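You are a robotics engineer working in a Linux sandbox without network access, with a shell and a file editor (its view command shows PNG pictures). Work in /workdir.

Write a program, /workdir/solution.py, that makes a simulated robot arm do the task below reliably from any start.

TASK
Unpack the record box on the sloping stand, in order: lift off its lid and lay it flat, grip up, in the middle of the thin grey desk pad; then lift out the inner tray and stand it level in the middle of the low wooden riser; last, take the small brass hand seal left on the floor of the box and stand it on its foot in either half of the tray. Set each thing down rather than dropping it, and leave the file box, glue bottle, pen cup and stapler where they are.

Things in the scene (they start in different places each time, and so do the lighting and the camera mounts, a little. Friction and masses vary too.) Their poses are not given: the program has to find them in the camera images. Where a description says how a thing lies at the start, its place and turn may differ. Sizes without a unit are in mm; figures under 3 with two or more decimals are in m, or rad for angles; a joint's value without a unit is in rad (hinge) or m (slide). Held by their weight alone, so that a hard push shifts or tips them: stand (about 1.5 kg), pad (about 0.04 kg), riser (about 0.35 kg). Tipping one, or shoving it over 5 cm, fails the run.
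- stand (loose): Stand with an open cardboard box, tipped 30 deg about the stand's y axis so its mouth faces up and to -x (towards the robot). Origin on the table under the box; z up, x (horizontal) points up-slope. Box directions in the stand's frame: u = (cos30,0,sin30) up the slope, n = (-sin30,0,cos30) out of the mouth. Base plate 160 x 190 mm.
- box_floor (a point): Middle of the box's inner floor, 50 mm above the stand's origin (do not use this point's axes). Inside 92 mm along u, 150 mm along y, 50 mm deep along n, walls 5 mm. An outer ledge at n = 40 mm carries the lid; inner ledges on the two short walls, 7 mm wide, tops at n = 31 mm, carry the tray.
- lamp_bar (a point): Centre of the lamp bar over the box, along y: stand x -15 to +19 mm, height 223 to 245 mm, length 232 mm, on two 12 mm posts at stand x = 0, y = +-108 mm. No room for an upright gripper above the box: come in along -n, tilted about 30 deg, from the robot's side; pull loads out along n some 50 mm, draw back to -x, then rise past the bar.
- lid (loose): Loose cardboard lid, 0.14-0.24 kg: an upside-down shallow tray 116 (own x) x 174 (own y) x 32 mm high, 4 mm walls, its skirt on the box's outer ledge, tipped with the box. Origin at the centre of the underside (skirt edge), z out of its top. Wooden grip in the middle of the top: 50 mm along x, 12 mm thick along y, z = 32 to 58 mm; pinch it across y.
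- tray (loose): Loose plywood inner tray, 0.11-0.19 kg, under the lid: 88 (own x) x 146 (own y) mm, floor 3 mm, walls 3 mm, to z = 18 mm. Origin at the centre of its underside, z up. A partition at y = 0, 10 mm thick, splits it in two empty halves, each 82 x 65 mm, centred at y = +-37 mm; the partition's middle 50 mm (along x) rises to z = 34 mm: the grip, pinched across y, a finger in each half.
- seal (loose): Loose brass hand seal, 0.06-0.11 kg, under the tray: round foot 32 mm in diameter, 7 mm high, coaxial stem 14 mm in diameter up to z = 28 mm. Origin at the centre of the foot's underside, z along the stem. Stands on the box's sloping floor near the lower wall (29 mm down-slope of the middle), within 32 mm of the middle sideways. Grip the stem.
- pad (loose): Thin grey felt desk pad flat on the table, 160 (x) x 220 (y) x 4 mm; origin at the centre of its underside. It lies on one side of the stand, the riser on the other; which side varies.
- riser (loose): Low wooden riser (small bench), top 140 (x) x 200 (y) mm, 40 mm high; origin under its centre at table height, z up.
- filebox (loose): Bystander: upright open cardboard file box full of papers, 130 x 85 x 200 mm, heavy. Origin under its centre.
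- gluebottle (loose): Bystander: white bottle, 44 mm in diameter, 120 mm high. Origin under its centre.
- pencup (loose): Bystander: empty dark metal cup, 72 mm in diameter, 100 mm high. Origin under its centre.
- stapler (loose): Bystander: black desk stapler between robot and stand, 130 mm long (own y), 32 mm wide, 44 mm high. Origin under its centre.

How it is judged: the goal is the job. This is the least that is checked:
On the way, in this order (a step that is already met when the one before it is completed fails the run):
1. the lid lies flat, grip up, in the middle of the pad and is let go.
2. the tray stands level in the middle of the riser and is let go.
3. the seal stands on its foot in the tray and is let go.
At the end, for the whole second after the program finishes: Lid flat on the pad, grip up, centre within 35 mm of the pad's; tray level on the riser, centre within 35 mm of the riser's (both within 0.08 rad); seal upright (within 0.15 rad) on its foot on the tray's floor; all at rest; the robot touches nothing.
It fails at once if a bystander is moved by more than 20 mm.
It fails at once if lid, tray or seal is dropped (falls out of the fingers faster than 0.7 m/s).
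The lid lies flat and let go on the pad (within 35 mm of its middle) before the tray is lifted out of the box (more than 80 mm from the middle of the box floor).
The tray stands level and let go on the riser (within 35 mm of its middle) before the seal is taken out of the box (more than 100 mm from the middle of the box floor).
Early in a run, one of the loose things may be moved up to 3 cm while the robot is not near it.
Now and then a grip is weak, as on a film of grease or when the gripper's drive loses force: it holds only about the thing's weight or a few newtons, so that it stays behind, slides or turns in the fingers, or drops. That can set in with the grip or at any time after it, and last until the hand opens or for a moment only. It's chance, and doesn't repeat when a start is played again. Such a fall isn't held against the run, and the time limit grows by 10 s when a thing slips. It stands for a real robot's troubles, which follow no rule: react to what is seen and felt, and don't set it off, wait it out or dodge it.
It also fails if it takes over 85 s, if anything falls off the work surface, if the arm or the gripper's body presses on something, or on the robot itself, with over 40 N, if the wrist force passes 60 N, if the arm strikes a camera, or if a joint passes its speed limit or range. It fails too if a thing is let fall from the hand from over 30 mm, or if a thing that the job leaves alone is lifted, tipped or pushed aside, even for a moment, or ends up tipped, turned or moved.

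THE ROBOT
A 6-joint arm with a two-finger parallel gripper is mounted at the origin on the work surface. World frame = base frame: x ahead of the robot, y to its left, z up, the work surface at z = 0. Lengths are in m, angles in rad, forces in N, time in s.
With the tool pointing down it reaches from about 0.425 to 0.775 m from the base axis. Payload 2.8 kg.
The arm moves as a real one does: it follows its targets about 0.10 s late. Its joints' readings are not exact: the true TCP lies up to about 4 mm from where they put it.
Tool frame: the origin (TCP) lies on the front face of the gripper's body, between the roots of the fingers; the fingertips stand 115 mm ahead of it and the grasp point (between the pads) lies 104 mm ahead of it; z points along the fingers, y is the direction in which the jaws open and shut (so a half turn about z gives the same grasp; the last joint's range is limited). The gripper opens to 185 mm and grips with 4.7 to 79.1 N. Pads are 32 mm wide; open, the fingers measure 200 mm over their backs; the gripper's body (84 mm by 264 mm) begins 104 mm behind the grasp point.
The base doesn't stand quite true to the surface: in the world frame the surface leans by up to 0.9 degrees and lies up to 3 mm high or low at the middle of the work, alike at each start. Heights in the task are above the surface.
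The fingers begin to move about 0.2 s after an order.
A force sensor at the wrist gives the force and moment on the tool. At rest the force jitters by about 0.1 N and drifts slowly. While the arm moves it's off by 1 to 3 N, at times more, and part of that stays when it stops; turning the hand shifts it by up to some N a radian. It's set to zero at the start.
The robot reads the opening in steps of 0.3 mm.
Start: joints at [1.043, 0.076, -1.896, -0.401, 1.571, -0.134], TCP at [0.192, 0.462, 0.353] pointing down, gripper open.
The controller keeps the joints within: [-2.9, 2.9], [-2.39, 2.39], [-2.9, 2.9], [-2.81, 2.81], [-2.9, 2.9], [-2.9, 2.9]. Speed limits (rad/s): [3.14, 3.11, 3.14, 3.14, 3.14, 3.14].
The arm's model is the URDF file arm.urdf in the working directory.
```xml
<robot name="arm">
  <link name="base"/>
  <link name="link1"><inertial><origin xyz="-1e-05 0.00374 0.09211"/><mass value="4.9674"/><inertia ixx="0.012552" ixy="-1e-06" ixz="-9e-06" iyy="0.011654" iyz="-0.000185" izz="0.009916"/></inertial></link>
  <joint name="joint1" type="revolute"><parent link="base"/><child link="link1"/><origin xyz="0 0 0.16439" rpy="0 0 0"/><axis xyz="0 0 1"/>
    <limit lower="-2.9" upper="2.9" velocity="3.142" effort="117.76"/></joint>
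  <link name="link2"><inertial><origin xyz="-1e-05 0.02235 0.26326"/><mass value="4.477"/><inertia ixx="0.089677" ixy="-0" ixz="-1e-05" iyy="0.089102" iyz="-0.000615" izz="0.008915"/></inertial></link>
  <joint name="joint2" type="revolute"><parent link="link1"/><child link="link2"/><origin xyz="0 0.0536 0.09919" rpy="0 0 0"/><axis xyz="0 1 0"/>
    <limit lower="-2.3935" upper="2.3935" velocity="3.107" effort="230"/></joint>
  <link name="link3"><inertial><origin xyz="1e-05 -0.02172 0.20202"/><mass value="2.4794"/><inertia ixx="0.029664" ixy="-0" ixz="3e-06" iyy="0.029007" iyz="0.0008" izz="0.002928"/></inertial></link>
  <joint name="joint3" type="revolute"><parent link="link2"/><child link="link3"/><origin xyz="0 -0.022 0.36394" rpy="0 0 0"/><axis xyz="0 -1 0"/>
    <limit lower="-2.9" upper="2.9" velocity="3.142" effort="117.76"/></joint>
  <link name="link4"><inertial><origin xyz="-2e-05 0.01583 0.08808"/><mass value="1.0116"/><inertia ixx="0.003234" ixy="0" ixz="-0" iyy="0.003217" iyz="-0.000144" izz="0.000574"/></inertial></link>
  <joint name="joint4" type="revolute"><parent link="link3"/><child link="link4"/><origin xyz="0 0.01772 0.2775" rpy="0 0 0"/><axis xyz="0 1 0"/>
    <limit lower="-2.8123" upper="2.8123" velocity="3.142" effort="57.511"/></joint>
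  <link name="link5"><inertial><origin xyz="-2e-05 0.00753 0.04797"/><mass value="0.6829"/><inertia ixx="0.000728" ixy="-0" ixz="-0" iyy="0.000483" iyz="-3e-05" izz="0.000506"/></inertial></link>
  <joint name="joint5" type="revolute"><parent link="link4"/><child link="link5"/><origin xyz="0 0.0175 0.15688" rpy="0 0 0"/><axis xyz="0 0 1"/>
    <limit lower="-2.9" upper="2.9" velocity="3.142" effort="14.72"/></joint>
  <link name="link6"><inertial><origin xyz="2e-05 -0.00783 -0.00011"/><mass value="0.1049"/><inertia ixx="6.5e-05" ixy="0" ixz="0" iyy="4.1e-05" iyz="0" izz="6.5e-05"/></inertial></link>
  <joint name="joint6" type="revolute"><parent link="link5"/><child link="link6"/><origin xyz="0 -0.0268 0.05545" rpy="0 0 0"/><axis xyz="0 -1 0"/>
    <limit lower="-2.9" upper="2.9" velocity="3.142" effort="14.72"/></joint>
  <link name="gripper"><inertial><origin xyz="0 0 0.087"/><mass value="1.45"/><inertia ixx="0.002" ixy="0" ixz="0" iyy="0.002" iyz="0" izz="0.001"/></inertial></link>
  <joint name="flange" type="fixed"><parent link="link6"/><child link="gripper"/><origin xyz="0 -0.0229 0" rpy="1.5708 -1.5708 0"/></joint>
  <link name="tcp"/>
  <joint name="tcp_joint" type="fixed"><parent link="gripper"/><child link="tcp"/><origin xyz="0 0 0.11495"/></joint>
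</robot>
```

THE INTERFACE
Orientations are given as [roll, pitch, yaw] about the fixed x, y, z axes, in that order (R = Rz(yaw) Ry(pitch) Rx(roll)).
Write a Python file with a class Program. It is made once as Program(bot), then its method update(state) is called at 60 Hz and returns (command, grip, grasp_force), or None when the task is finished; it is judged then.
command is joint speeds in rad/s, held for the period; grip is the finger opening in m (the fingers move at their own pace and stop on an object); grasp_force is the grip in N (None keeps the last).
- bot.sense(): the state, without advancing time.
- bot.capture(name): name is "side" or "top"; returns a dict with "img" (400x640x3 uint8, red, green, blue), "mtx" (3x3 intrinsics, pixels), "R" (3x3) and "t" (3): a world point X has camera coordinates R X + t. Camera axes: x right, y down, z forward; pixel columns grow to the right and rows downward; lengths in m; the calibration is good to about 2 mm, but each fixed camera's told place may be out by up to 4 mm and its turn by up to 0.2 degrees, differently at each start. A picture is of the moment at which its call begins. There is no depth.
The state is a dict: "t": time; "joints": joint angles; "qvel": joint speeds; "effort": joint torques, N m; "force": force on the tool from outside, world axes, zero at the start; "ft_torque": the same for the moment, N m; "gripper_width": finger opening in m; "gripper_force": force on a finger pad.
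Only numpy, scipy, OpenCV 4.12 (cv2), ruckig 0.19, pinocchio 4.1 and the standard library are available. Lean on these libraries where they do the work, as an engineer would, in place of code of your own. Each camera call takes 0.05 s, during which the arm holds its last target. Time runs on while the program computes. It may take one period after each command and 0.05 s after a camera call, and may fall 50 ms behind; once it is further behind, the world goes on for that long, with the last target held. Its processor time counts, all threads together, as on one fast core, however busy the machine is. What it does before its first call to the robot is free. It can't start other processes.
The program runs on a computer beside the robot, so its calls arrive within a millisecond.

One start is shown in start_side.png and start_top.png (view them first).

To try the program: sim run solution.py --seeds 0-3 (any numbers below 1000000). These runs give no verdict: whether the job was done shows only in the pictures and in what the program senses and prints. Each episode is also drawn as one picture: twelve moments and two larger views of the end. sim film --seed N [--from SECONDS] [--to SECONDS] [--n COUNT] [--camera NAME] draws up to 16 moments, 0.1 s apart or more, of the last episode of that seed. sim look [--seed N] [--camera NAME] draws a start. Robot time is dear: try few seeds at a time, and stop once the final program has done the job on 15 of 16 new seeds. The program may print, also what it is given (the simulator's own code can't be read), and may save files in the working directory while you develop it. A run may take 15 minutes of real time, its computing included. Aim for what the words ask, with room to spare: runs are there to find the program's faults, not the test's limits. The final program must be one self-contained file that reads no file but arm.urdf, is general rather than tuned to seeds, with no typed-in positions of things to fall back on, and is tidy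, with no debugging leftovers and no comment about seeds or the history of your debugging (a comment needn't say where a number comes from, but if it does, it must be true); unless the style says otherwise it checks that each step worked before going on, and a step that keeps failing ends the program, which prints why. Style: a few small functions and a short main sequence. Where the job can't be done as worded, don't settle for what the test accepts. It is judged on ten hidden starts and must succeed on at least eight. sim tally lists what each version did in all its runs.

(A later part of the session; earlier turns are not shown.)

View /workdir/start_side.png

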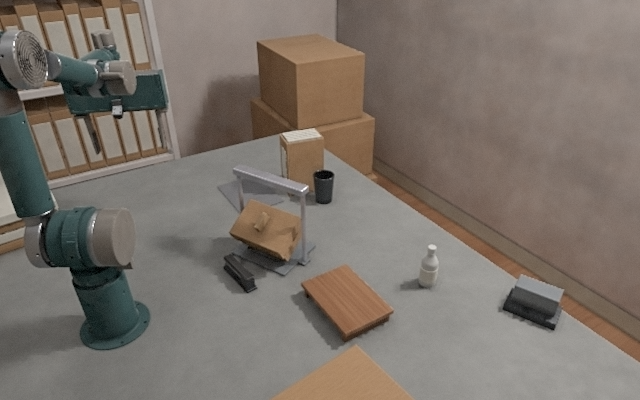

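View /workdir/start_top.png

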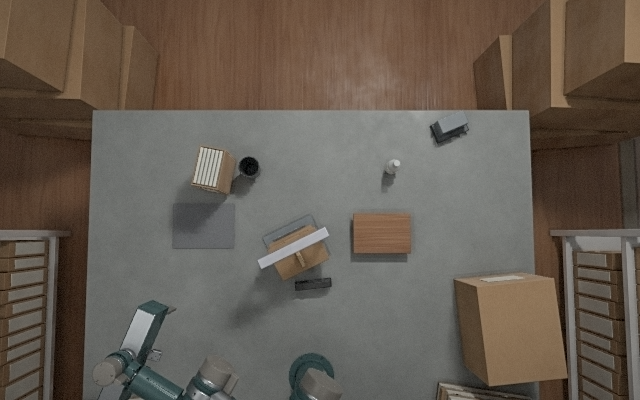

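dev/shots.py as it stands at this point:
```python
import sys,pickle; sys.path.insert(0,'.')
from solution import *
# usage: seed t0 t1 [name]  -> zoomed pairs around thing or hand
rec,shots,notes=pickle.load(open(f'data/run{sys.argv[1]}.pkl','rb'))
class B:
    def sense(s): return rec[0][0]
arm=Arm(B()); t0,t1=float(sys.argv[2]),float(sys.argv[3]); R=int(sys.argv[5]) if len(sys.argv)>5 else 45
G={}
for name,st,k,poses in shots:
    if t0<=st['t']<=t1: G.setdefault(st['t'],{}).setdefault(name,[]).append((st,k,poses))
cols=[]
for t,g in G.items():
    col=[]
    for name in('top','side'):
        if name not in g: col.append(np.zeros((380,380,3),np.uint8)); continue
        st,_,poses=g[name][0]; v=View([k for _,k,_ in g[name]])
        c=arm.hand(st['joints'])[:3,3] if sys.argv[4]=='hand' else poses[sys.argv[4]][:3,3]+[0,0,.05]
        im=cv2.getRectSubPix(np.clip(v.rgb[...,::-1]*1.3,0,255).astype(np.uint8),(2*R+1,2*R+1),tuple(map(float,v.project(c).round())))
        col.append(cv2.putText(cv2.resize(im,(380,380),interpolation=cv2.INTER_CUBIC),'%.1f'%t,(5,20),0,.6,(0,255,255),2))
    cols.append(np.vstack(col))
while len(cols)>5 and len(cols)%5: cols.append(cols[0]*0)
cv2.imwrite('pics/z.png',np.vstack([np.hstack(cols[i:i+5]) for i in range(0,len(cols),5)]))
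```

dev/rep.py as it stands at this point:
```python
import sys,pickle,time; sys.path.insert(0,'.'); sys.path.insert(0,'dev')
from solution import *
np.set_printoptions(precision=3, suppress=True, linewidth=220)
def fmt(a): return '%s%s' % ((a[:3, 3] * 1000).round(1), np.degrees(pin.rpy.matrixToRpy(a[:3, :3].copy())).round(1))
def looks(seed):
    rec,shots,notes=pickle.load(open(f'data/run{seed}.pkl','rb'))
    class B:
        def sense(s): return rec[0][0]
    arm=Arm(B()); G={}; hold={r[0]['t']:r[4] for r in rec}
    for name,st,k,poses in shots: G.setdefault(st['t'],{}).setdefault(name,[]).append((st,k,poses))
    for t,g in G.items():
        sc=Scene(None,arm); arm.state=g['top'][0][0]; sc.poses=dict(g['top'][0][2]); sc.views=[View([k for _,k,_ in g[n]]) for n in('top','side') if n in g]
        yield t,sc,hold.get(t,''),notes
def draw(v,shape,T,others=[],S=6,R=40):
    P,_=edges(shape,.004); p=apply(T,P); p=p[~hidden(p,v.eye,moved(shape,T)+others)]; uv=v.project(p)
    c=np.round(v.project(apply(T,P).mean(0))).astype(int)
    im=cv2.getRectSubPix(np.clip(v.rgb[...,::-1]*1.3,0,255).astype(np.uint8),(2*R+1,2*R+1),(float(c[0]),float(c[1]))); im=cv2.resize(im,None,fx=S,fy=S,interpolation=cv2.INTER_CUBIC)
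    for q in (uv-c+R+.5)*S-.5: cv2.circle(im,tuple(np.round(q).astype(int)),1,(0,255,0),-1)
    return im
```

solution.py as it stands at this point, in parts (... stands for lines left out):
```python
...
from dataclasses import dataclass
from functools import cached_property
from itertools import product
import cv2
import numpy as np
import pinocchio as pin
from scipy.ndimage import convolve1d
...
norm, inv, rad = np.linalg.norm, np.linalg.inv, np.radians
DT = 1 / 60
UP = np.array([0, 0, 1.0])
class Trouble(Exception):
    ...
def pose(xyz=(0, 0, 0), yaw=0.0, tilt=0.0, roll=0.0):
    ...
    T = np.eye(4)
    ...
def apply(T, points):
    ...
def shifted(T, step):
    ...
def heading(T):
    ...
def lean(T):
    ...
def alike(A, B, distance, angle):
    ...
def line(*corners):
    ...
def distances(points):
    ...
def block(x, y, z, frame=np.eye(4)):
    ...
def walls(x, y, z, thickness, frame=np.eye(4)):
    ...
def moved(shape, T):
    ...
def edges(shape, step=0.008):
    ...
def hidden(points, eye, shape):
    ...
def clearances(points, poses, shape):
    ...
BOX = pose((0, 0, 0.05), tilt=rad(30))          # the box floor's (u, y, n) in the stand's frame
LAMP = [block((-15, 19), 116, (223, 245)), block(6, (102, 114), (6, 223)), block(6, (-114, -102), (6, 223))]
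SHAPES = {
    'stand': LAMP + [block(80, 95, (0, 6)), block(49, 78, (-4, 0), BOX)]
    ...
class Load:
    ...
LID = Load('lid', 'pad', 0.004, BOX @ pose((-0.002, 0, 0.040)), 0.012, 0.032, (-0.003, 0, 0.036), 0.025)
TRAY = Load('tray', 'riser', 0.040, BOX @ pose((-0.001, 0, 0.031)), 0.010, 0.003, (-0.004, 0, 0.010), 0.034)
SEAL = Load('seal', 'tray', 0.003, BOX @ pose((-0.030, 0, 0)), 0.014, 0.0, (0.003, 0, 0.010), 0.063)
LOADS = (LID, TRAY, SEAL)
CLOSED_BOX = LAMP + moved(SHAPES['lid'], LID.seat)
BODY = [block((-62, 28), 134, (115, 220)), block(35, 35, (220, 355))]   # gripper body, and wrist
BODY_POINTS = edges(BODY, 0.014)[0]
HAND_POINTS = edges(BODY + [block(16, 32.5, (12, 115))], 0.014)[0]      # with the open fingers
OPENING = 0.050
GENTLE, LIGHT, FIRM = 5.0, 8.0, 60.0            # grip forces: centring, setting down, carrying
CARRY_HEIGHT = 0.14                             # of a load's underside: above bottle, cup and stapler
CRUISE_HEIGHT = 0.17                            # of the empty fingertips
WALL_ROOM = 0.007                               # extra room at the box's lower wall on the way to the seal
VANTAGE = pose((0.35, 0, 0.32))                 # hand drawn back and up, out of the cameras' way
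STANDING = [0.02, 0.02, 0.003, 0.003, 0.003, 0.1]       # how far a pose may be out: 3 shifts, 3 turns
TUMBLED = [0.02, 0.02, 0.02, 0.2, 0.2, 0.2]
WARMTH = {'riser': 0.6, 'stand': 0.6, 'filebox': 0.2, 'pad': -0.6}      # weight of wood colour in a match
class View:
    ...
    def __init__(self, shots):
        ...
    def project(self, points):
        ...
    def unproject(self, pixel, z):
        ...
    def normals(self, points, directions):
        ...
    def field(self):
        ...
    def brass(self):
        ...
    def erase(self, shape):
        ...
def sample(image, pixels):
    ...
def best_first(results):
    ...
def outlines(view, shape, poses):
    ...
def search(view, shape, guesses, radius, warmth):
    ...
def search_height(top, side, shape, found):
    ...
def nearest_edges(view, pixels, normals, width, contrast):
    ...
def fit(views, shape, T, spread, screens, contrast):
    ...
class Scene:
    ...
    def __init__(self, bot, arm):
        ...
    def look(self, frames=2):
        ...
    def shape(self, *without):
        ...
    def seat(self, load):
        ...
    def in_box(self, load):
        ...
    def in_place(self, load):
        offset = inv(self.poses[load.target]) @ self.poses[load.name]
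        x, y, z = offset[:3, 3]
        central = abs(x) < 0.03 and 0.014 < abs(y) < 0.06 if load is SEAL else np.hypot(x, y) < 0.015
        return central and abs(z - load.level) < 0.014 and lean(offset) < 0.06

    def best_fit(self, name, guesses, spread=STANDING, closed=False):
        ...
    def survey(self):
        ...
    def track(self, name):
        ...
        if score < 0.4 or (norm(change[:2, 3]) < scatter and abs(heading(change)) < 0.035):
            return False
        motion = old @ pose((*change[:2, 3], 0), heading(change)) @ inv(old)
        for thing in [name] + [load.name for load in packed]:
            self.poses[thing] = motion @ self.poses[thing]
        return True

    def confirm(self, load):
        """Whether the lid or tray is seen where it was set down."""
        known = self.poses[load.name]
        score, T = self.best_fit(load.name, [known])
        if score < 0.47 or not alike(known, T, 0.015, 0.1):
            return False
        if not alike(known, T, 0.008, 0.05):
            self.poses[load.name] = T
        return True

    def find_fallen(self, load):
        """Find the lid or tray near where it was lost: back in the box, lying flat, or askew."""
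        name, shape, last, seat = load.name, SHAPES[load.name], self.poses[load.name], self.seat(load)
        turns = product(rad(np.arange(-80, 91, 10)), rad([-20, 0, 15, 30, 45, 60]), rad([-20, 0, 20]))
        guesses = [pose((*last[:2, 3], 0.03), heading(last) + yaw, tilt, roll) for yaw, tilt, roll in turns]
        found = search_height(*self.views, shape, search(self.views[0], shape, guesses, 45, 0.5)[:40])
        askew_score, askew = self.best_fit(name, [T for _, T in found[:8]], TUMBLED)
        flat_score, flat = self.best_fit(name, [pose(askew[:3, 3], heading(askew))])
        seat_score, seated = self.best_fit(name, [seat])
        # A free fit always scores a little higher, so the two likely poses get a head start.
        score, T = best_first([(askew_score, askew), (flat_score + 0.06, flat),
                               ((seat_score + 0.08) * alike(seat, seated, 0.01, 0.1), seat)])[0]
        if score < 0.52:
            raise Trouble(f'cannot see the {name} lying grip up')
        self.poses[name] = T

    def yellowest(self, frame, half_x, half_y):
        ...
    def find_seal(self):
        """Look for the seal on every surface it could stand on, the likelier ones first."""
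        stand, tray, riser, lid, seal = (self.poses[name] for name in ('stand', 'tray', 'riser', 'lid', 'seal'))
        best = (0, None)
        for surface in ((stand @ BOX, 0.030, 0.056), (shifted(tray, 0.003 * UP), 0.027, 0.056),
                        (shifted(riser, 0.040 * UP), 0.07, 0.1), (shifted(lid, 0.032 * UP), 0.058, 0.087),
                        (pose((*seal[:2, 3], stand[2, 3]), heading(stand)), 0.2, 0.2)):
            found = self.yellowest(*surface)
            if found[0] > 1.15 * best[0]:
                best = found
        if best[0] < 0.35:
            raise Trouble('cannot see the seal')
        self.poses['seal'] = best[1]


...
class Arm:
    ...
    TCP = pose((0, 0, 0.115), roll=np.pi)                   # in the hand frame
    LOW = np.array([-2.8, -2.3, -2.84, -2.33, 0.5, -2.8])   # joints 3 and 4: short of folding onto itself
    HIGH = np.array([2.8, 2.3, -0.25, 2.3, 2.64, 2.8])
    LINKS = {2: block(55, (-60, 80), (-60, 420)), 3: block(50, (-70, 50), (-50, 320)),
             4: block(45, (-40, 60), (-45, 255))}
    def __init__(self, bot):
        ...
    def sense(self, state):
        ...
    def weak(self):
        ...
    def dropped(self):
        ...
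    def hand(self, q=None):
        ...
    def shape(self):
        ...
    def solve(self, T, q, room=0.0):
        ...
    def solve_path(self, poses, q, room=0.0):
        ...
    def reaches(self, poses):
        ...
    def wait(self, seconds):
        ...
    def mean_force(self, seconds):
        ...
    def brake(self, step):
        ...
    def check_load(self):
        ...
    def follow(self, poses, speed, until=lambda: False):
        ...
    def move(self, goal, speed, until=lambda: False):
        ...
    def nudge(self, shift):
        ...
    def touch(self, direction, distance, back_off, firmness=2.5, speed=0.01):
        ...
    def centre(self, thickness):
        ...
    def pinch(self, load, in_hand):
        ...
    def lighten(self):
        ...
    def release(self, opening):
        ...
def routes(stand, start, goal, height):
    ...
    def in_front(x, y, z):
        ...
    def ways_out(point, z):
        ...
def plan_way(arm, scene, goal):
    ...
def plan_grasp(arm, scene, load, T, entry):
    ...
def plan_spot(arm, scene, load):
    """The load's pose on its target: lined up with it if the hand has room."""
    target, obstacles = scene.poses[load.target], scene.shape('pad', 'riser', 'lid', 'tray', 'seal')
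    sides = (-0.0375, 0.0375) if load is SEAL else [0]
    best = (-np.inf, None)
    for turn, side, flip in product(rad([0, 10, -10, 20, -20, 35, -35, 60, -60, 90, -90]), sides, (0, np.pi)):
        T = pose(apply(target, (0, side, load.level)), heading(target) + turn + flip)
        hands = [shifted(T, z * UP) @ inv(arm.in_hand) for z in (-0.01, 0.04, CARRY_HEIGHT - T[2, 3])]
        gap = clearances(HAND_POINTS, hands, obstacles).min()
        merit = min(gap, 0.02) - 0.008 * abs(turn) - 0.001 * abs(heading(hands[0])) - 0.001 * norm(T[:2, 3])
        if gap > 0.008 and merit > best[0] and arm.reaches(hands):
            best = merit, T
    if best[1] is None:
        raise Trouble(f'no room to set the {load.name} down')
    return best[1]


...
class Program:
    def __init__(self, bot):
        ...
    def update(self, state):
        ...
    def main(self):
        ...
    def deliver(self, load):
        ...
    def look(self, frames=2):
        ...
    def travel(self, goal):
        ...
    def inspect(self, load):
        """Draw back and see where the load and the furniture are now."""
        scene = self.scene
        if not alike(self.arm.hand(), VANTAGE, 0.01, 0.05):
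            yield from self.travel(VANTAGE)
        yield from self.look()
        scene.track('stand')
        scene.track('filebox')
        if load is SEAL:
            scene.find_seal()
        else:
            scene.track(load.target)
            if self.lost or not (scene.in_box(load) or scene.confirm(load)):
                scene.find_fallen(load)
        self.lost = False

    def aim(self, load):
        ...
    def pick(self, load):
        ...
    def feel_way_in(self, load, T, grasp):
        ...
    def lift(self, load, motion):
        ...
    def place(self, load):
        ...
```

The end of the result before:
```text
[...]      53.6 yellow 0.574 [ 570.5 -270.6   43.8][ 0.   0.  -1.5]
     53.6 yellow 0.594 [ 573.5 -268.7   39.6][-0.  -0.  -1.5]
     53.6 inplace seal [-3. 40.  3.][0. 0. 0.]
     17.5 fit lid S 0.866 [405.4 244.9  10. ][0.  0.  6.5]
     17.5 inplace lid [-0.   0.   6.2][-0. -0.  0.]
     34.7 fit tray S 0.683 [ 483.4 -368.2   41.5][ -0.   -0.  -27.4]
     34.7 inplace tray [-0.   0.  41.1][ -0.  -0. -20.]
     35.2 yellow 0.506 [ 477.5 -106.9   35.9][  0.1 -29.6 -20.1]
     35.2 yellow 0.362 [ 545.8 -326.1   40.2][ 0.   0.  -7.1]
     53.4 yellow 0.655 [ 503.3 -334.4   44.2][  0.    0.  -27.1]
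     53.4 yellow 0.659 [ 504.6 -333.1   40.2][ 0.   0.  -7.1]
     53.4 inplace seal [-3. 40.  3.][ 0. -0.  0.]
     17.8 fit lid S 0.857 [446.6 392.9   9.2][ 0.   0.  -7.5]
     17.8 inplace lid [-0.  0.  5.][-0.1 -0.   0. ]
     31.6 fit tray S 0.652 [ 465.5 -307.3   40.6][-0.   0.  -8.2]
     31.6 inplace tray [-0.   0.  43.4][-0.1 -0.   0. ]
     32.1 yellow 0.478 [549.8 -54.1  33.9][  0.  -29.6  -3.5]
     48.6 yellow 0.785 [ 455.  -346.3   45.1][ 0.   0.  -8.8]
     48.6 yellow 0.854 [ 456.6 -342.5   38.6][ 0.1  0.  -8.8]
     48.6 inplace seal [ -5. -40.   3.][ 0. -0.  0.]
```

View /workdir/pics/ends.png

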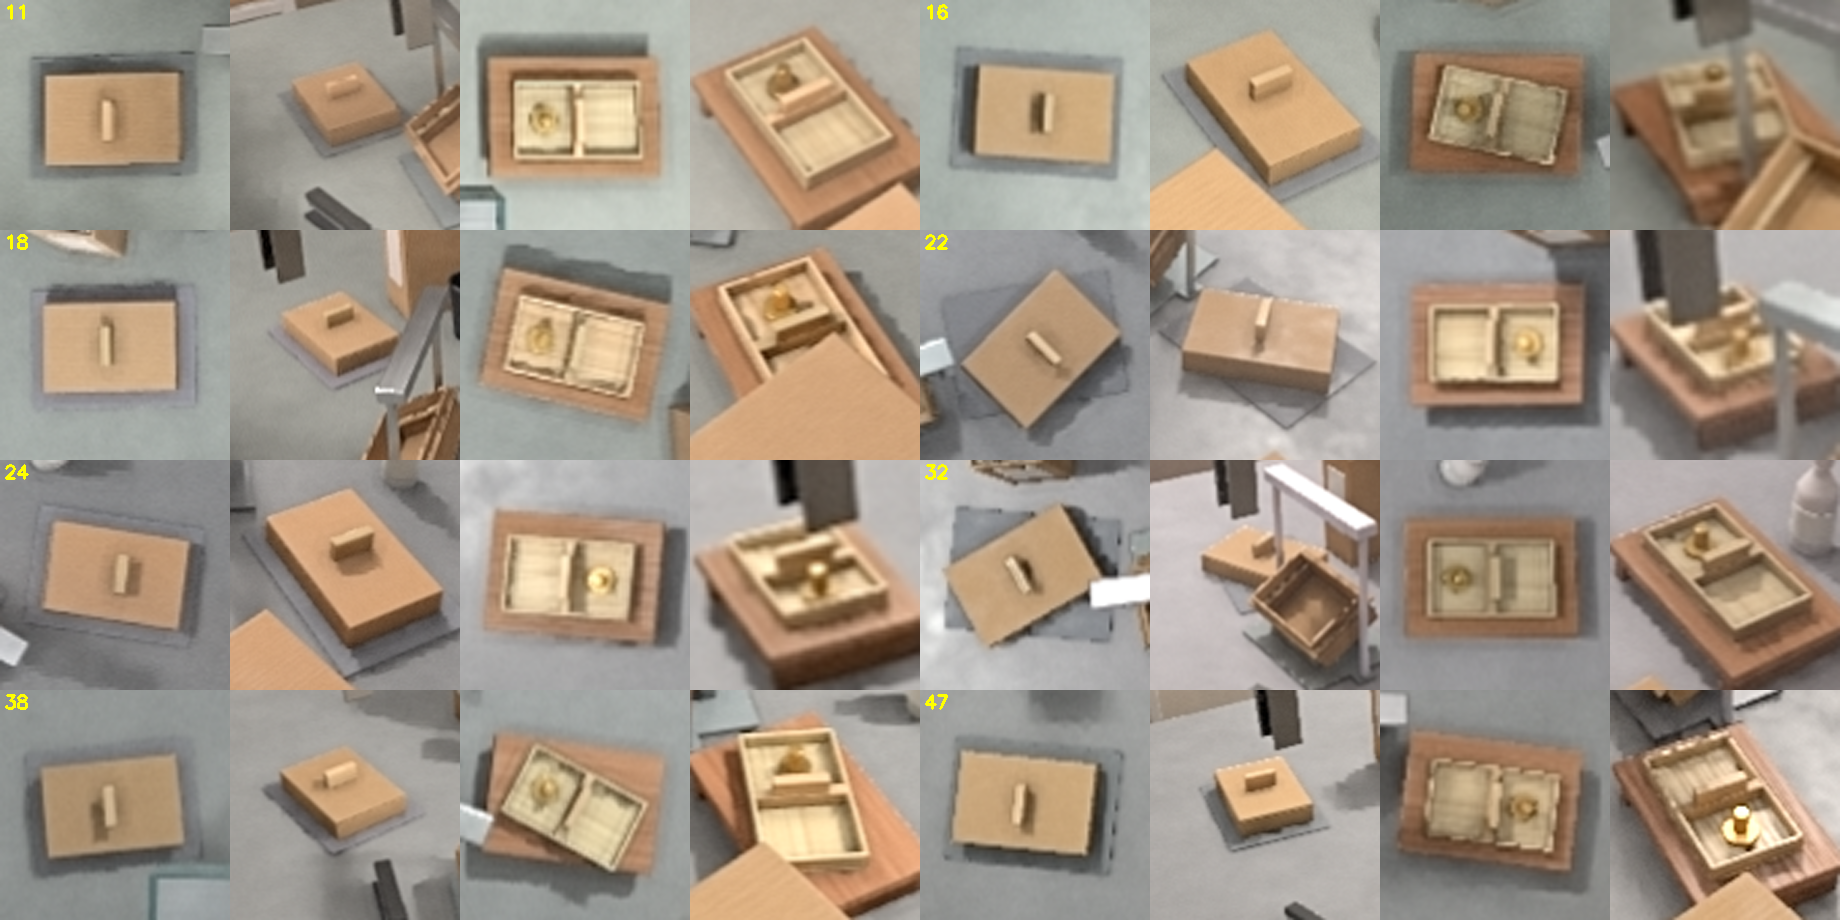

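```bash
cd /workdir; python3 - <<'E'
s=open('solution.py').read()
a=s.index("    def confirm(self"); b=s.index("    def find_fallen")
s=s[:a]+'''    def confirm(self, load):
        """Whether the lid or tray is still packed, or is seen where it was set down."""
        known = self.poses[load.name]
        if self.in_box(load):
            return True
        score, T = self.best_fit(load.name, [known])
        if score < 0.47 or not alike(known, T, 0.015, 0.1):
            return False
        if not alike(known, T, 0.008, 0.05):
            self.poses[load.name] = T
        return True

    def confirm_seal(self):
        """Whether the seal is seen along the box's lower wall, or where it was set down."""
        area = (self.seat(SEAL), 0.001, 0.036) if self.in_box(SEAL) else (self.poses['seal'], 0.01, 0.01)
        score, T = self.yellowest(*area)
        if score > 0.25:
            self.poses['seal'] = T
        return score > 0.25

'''+s[b:]
s=s.replace("""            scene.find_seal()
        else:
            scene.track(load.target)
            if self.lost or not (scene.in_box(load) or scene.confirm(load)):
""","""            if self.lost or not scene.confirm_seal():
                scene.find_seal()
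        else:
            scene.track(load.target)
            if self.lost or not scene.confirm(load):
""").replace("1.15 * best[0]","1.3 * best[0]").replace("np.hypot(x, y) < 0.015","np.hypot(x, y) < 0.018")
s=s.replace("""    sides = (-0.0375, 0.0375) if load is SEAL else [0]
""","""    sides = (-0.0375, 0.0375) if load is SEAL else (0, -0.008, 0.008)
""").replace("""        merit = min(gap, 0.02) - 0.008 * abs(turn) - 0.001 * abs(heading(hands[0])) - 0.001 * norm(T[:2, 3])
""","""        merit = min(gap, 0.018) - 0.012 * abs(turn) - 0.003 * abs(heading(hands[0])) - 0.3 * abs(side)
        merit -= 0.001 * norm(T[:2, 3])
""")
open('solution.py','w').write(s)
E
cat > dev/inject.py <<'E'

# ======== fault injection (not part of the solution): let go once, some time into a carry ========
import json as _js
_Logged = Program
class Program(_Logged):
    def __init__(s, bot):
        _Logged.__init__(s, bot); s.t0 = None; s.plan = None; s.fired = None
    def update(s, st):
        r = _Logged.update(s, st)
        if r is None: return r
        if s.plan is None and s.b.shots:
            s.plan = PLAN.get('%06d' % (abs(s.b.shots[0][2]['t'][0]) * 1e9 % 1e6), ('', 0))
        if s.plan and s.fired is None and s.arm.load and s.arm.load.name == s.plan[0]:
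            h = s.arm.hand()[:3, 3]
            if s.t0 is None: s.t0 = h
            if norm(h - s.t0) > s.plan[1]: s.fired = st['t']; _log('INJECT', s.arm.hand())
        if s.fired and st['t'] < s.fired + 0.12: return r[0], 0.02, r[2]
        return r
E
cat > dev/inj.sh <<'E'
# usage: inj.sh seed:load:dist ...
cd /workdir; python3 - "$@" > dev/plan.py <<'P'
import sys,pickle
P={}
for a in sys.argv[1:]:
    s,l,d=a.split(':'); k=pickle.load(open(f'data/s{s}.pkl','rb'))['top'][0]; P['%06d'%(abs(k['t'][0])*1e9%1e6)]=(l,float(d))
print('PLAN =',P)
P
S=$(for a in "$@"; do echo ${a%%:*}; done | paste -sd,)
cat solution.py dev/tail.py dev/plan.py dev/inject.py > dev/injected.py; sim run dev/injected.py --seeds $S > log.txt 2>&1
awk '/^seed .*:/{s=$2; gsub(":","",s)} /^ *ID /{print s,$2}' log.txt | uniq | while read s n; do mv data/r$n.pkl data/run$s.pkl; done
cat log.txt >> all_logs.txt; cat log.txt
E
sh dev/inj.sh 17:lid:0.05 19:tray:0.2 21:seal:0.25 | grep -v -E "fit (stand|pad|riser|filebox)|drawn|touch"
```

```text
seed 17: ran (59.48 s, 3.03 s of it while the program computed)
  peaks (forces smoothed over 0.04 s; joint_speed as a share of its limit): {'wrist_N': 9.29, 'joint_speed': 0.48}
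  printed:
      3.0 grasp [-3.  0. 36.][0. 5. 0.] [-2.  0. 61.][0. 5. 0.]
      9.7 spot [471.8 333.7   6.9][ 0.   0.  -7.4]
     10.3 INJECT [541.7 -26.9 144.6][  0.5 -14.2   6.4]
     10.5 WEAK lid 0.000 60.000 0.014
    At 10.9 s: the lid slipped out of the fingers.
     12.7 fit lid T 0.816 [518.1 -31.5  34.7][ -0.3 -37.8   7.8]
     12.7 fit lid S 0.486 [513.4 -32.9  34.3][-0.   0.   6.9]
     12.7 fit lid S 0.511 [603.2 -16.9  80.3][  0.1 -30.    7.7]
     12.7 FALLEN lid [518.1 -31.5  34.7][ -0.3 -37.8   7.8] False
     12.7 grasp [-3.  0. 36.][ 0. 20.  0.] [-2.  0. 61.][ 0. 20.  0.]
     19.8 spot [471.8 333.7   6.9][ 0.   0.  -7.4]
     27.7 fit lid S 0.803 [472.  334.6   9.4][-0.  -0.  -7.3]
     27.7 inplace lid [-0.   0.   8.2][-0. -0.  0.]
     28.2 NUDGED riser [ 444.9 -225.2   -1.1][-0.   0.  -0.8]
     28.2 grasp [-4.  0. 10.][0. 5. 0.] [-3.  0. 44.][0. 5. 0.]
     34.3 spot [ 444.9 -225.2   38.9][ 0.   0.  -0.8]
     40.9 fit tray S 0.699 [ 442.3 -225.3   42.3][ 0.  0. -1.]
     40.9 inplace tray [-0.  -0.  43.7][ 0. -0.  0.]
     41.4 yellow 0.678 [594.4  12.9  35.5][  0.1 -30.1   6.7]
     41.4 grasp [ 3.  0. 10.][0. 5. 0.] [ 4.  0. 73.][0. 5. 0.]
    The grip on the seal is weak: gripping again.
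     50.7 spot [ 445.4 -187.7   45.5][ 0.   0.  -0.8]
     57.8 yellow 0.574 [ 441.4 -185.7   45.3][ 0.   0.  -0.8]
     57.8 inplace seal [-4.  39.5  2.7][0. 0. 0.]
    Done: the lid is on the pad, the tray on the riser and the seal in the tray.
    ID 346578
seed 19: ran (74.32 s, 7.73 s of it while the program computed)
  peaks (forces smoothed over 0.04 s; joint_speed as a share of its limit): {'wrist_N': 16.41, 'joint_speed': 0.49}
  printed:
      3.4 grasp [-3.  0. 36.][0. 5. 0.] [-2.  0. 61.][0. 5. 0.]
      9.7 spot [440.4 328.    3.3][ 0.  -0.   9.8]
     16.9 fit lid S 0.803 [442.8 328.5   9.2][ 0.  -0.   9.4]
     16.9 inplace lid [ 0. -0. 10.][0. 0. 0.]
     17.4 NUDGED riser [ 421.9 -227.1   -0.5][ 0.  -0.  -0.8]
     17.4 grasp [-4.  0. 10.][0. 5. 0.] [-3.  0. 44.][0. 5. 0.]
     23.6 spot [ 421.9 -227.1   39.5][ 0.   0.  -0.8]
     25.2 INJECT [ 461.  -136.2  148. ][ 0.1  5.4 -5.7]
     25.4 WEAK tray 0.000 60.000 0.012
    At 25.8 s: the tray slipped out of the fingers.
     27.6 fit tray T 0.659 [ 415.8 -246.    19.7][ 0.7  5.3 -3.6]
     27.6 fit tray S 0.535 [ 417.8 -243.5   20.2][ 0.   0.  -5.5]
     27.6 fit tray S 0.594 [627.5 -41.6  76.7][  0.2 -30.1 -10.6]
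     27.6 FALLEN tray [632.3 -38.2  74.4][  0.1 -30.1 -13.3] True
     27.6 grasp [-4.  0. 10.][0. 5. 0.] [-3.  0. 44.][0. 5. 0.]
    At 35.3 s: felt nothing where a surface should be.
     37.0 fit tray T 0.619 [622.7 -38.5  75.1][  2.7 -35.2 -13.1]
     37.0 fit tray S 0.598 [617.8 -40.9  74.2][  0.   -0.  -12.5]
     37.0 fit tray S 0.581 [627.3 -42.1  76.7][  0.2 -30.1 -10.6]
     37.0 FALLEN tray [632.3 -38.2  74.4][  0.1 -30.1 -13.3] True
     37.0 grasp [-4.  0. 10.][0. 5. 0.] [-3.  0. 44.][0. 5. 0.]
    At 44.7 s: felt nothing where a surface should be.
     46.4 fit tray T 0.600 [616.5 -39.5  65.4][ -2.1  -4.8 -15.1]
     46.4 fit tray S 0.593 [615.9 -37.9  65.4][ -0.   -0.  -15.2]
     46.4 fit tray S 0.600 [627.3 -42.2  76.7][  0.2 -30.1 -10.8]
     46.4 FALLEN tray [632.3 -38.2  74.4][  0.1 -30.1 -13.3] True
     46.4 grasp [-4.  0. 10.][0. 5. 0.] [-3.  0. 44.][0. 5. 0.]
    At 54.0 s: felt nothing where a surface should be.
     55.8 fit tray T 0.627 [616.5 -38.6  64.3][ -2.   -3.9 -15.1]
     55.8 fit tray S 0.604 [616.2 -37.5  64.5][ -0.   -0.  -15.1]
     55.8 fit tray S 0.598 [627.5 -41.3  76.6][  0.2 -30.1 -10.4]
     55.8 FALLEN tray [632.3 -38.2  74.4][  0.1 -30.1 -13.3] True
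     55.8 grasp [-4.  0. 10.][0. 5. 0.] [-3.  0. 44.][0. 5. 0.]
    At 63.5 s: felt nothing where a surface should be.
     65.3 fit tray T 0.586 [618.6 -38.3  56.7][  2.   -5.1 -14.2]
     65.3 fit tray S 0.616 [617.6 -40.4  56.3][  0.   -0.  -14.1]
     65.3 fit tray S 0.592 [627.3 -41.8  76.8][  0.2 -30.1 -10.8]
     65.3 FALLEN tray [617.6 -40.4  56.3][  0.   -0.  -14.1] False
     65.3 grasp [-4.  0. 10.][ -0. -10.   0.] [-3.  0. 44.][ -0. -10.   0.]
    At 72.9 s: felt nothing where a surface should be.
    Giving up: could not get the tray onto the riser: felt nothing where a surface should be.
    ID 178840
seed 21: ran (73.38 s, 3.0 s of it while the program computed)
  peaks (forces smoothed over 0.04 s; joint_speed as a share of its limit): {'wrist_N': 11.99, 'joint_speed': 0.48}
  printed:
      3.5 grasp [-3.  0. 36.][0. 5. 0.] [-2.  0. 61.][0. 5. 0.]
      9.6 spot [ 480.  -357.1    7.5][ 0.   0.  -3.8]
     17.6 fit lid S 0.772 [ 479.1 -356.4    2.2][ 0.  0. -4.]
     17.6 inplace lid [-0.   0.   2.1][0. 0. 0.]
     18.1 NUDGED riser [574.7 369.1  -0.7][  0.1  -0.  -11.1]
     18.1 grasp [-4.  0. 10.][0. 5. 0.] [-3.  0. 44.][0. 5. 0.]
     24.3 spot [574.7 369.   39.3][  0.    0.  -11.1]
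     31.9 fit tray S 0.665 [574.3 369.5  42.6][  0.   -0.  -11.9]
     31.9 inplace tray [ 0.   0.  45.3][-0.1  0.   0. ]
     32.4 yellow 0.548 [ 598.4 -114.9   31.6][  0.  -29.8 -18.6]
     32.4 grasp [ 3.  0. 10.][0. 5. 0.] [ 4.  0. 73.][0. 5. 0.]
     40.6 spot [567.5 332.2  47.6][  0.    0.  -11.1]
     42.7 INJECT [568.8 116.4 150.2][ -0.2   5.  -14.8]
     42.9 WEAK seal 0.000 60.000 0.015
    At 43.3 s: the seal slipped out of the fingers.
     45.1 yellow 0.132 [ 609.1 -156.5   44.9][  0.  -29.8 -18.6]
     45.1 yellow 0.301 [559.4 420.9  47.6][  0.    0.  -11.1]
     45.1 yellow 0.319 [563.5 436.5  39.4][  0.1  -0.  -11.1]
     45.1 yellow 0.175 [ 440.  -417.6   37.6][ 0.   0.  -3.8]
     45.1 yellow 0.779 [562.1 237.8  -3.1][  0.    0.  -18.6]
     45.1 grasp [ 0. -3. 10.][  0.  40. -90.] [ 1. -3. 73.][  0.  40. -90.]
    At 54.3 s: the fingers did not close on the seal as they should.
     57.2 yellow 0.121 [ 609.1 -156.5   44.9][  0.  -29.8 -18.6]
     57.2 yellow 0.317 [559.4 420.9  47.6][  0.    0.  -11.1]
     57.2 yellow 0.335 [563.5 436.5  39.4][  0.1  -0.  -11.1]
     57.2 yellow 0.180 [ 513.8 -422.4   37.6][ 0.   0.  -3.8]
     57.2 yellow 0.800 [582.3 228.9  -3.1][  0.    0.  -18.6]
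     57.2 grasp [ 0. -3. 10.][  0.  20. -90.] [ 1. -3. 73.][  0.  20. -90.]
     64.2 spot [567.5 332.2  47.6][  0.    0.  -11.1]
     71.6 yellow 0.416 [568.3 326.   48.5][  0.    0.  -11.1]
     71.6 inplace seal [  2.  -43.5   3.9][ 0. -0.  0.]
    Done: the lid is on the pad, the tray on the riser and the seal in the tray.
    ID 112123
3 run
```

```bash
cd /workdir; python3 dev/shots.py 19 27 28 riser 60; cp pics/z.png pics/a.png; python3 dev/shots.py 17 12 13 stand 60; cp pics/z.png pics/b.png; python3 dev/shots.py 21 45 72 seal 30; python3 -c "
import cv2,numpy as np
cv2.imwrite('pics/z.png',np.hstack([cv2.imread(f'pics/{n}.png') for n in 'abz']))"; sim film --seed 21 --from 50 --to 66 --n 12
```

View /workdir/pics/z.png

```text
picture: /workdir/pics/part_0_21.png
```

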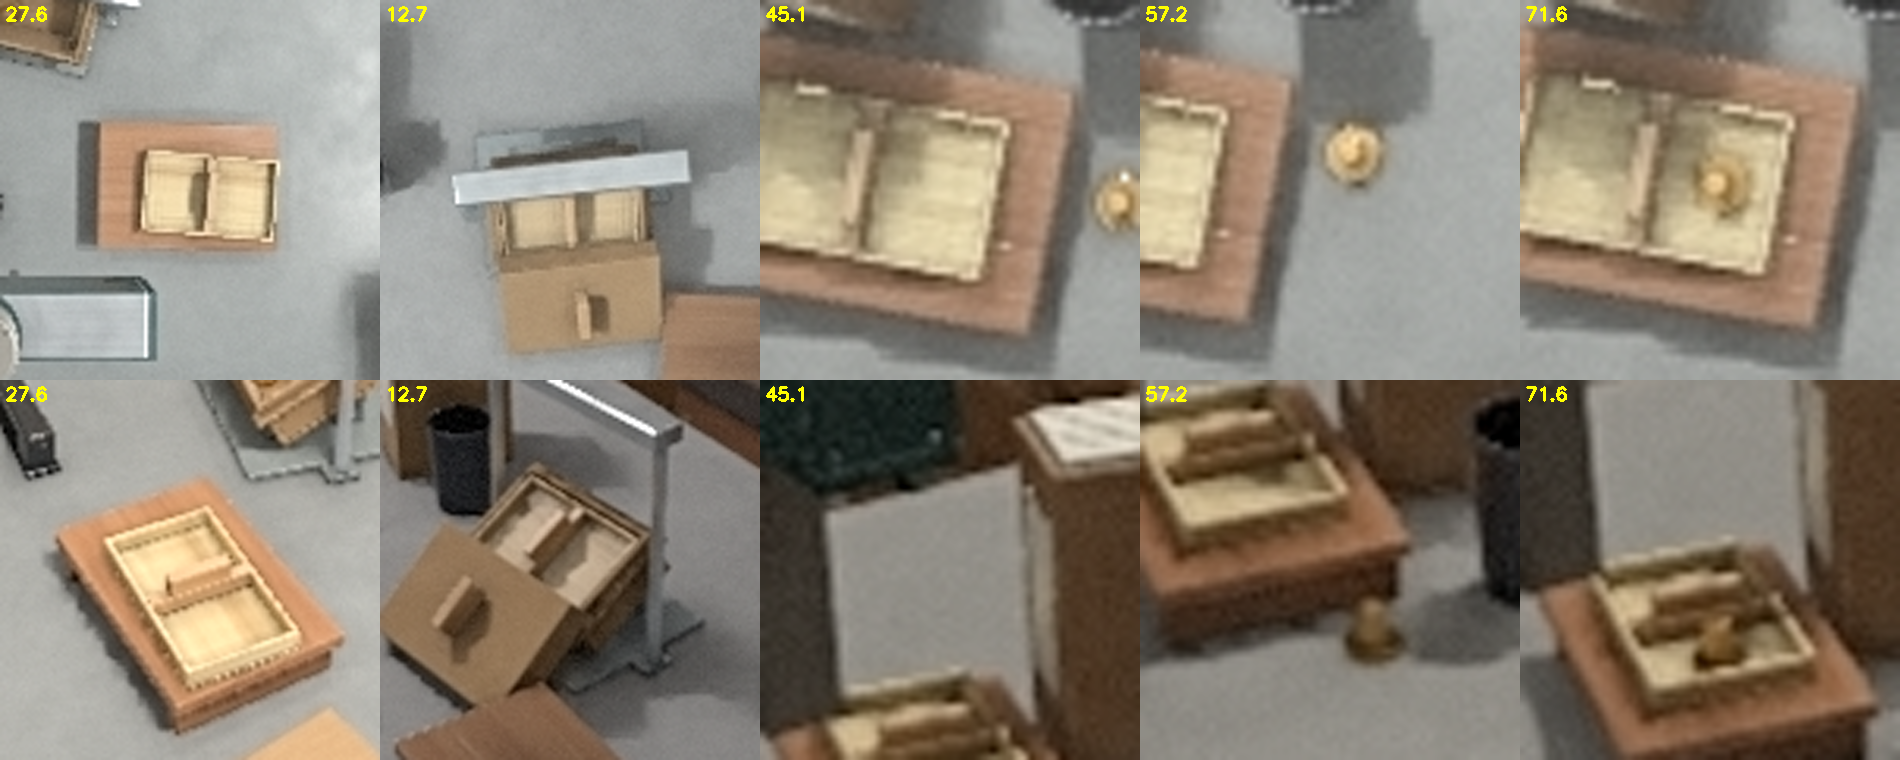

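```bash
cd /workdir; cat > dev/t9.py <<'E'
from rep import *
def col(sc,T,L):
    g=np.mgrid[-.035:.036:.007,-.06:.061:.008,0:1].T.reshape(-1,3)+L.floor*UP
    p=apply(T,g); v=sc.views[0]; p=p[~hidden(p,v.eye,moved(LAMP,sc.poses['stand']))]
    c=np.median(sample(v.img,v.project(p)[None])[0],0); t=np.median(v.img[150:350:4,200:440].reshape(-1,3),0)
    c=c-t; return '%.2f %.2f h%3.0f'%(c[1],c[2],np.degrees(np.arctan2(c[1],c[2])))
for seed in (1,7,8,9,10,11,12,13,16,18,22,24,32,38,47):
    L=[(t,sc) for t,sc,h,n in looks(seed) if norm(sc.arm.hand(sc.arm.state['joints'])[:3,3]-VANTAGE[:3,3])<.01]
    first,last=L[0][1],L[-1][1]; mid=[sc for t,sc in L if norm((sc.poses['lid']-sc.poses['pad'])[:3,3])<.03][0]
    print(seed,'tray box',col(mid,mid.seat(TRAY),TRAY),'| riser',col(last,last.poses['tray'],TRAY),'|| empty',col(last,last.seat(TRAY),TRAY),'| bare riser',col(first,shifted(first.poses['riser'],.04*UP),TRAY),'| lid',col(first,first.seat(LID),LID),'|',col(last,last.poses['lid'],LID))
E
python3 dev/t9.py
```

```text
1 tray box 0.13 0.50 h 15 | riser 0.16 0.51 h 17 || empty 0.40 0.68 h 31 | bare riser 0.52 0.73 h 36 | lid 0.40 0.69 h 30 | 0.42 0.73 h 30
7 tray box 0.31 0.61 h 27 | riser 0.32 0.63 h 27 || empty 0.41 0.85 h 26 | bare riser 0.51 0.71 h 35 | lid 0.35 0.75 h 25 | 0.34 0.73 h 25
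8 tray box 0.30 0.58 h 27 | riser 0.34 0.66 h 27 || empty 0.46 0.71 h 33 | bare riser 0.58 0.77 h 37 | lid 0.45 0.74 h 31 | 0.45 0.74 h 31
9 tray box 0.18 0.48 h 20 | riser 0.19 0.46 h 23 || empty 0.39 0.66 h 31 | bare riser 0.45 0.61 h 37 | lid 0.38 0.64 h 30 | 0.38 0.64 h 31
10 tray box 0.20 0.43 h 25 | riser 0.25 0.50 h 26 || empty 0.38 0.60 h 32 | bare riser 0.53 0.71 h 37 | lid 0.39 0.63 h 31 | 0.38 0.62 h 32
11 tray box 0.22 0.44 h 27 | riser 0.24 0.45 h 28 || empty 0.41 0.58 h 36 | bare riser 0.57 0.75 h 37 | lid 0.44 0.65 h 34 | 0.46 0.68 h 34
12 tray box 0.24 0.56 h 23 | riser 0.25 0.52 h 26 || empty 0.50 0.72 h 34 | bare riser 0.55 0.64 h 41 | lid 0.47 0.70 h 34 | 0.47 0.70 h 34
13 tray box 0.33 0.52 h 33 | riser 0.33 0.52 h 33 || empty 0.43 0.63 h 34 | bare riser 0.49 0.58 h 41 | lid 0.42 0.64 h 33 | 0.42 0.65 h 33
16 tray box 0.24 0.46 h 28 | riser 0.28 0.53 h 28 || empty 0.45 0.70 h 33 | bare riser 0.71 0.88 h 39 | lid 0.44 0.71 h 32 | 0.42 0.67 h 32
18 tray box 0.32 0.53 h 31 | riser 0.35 0.58 h 31 || empty 0.42 0.61 h 35 | bare riser 0.56 0.73 h 38 | lid 0.42 0.64 h 34 | 0.41 0.62 h 34
22 tray box 0.24 0.61 h 22 | riser 0.25 0.58 h 24 || empty 0.50 0.85 h 30 | bare riser 0.56 0.69 h 39 | lid 0.40 0.71 h 29 | 0.38 0.68 h 30
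24 tray box 0.22 0.55 h 21 | riser 0.22 0.53 h 23 || empty 0.47 0.75 h 32 | bare riser 0.44 0.59 h 36 | lid 0.45 0.75 h 31 | 0.44 0.71 h 32
32 tray box 0.20 0.51 h 21 | riser 0.21 0.55 h 21 || empty 0.42 0.79 h 28 | bare riser 0.57 0.84 h 34 | lid 0.38 0.75 h 27 | 0.35 0.69 h 27
38 tray box 0.21 0.54 h 22 | riser 0.22 0.52 h 23 || empty 0.40 0.64 h 32 | bare riser 0.59 0.77 h 38 | lid 0.38 0.65 h 30 | 0.39 0.68 h 30
47 tray box 0.27 0.58 h 25 | riser 0.28 0.58 h 25 || empty 0.49 0.90 h 28 | bare riser 0.59 0.78 h 37 | lid 0.39 0.75 h 27 | 0.37 0.71 h 27
```

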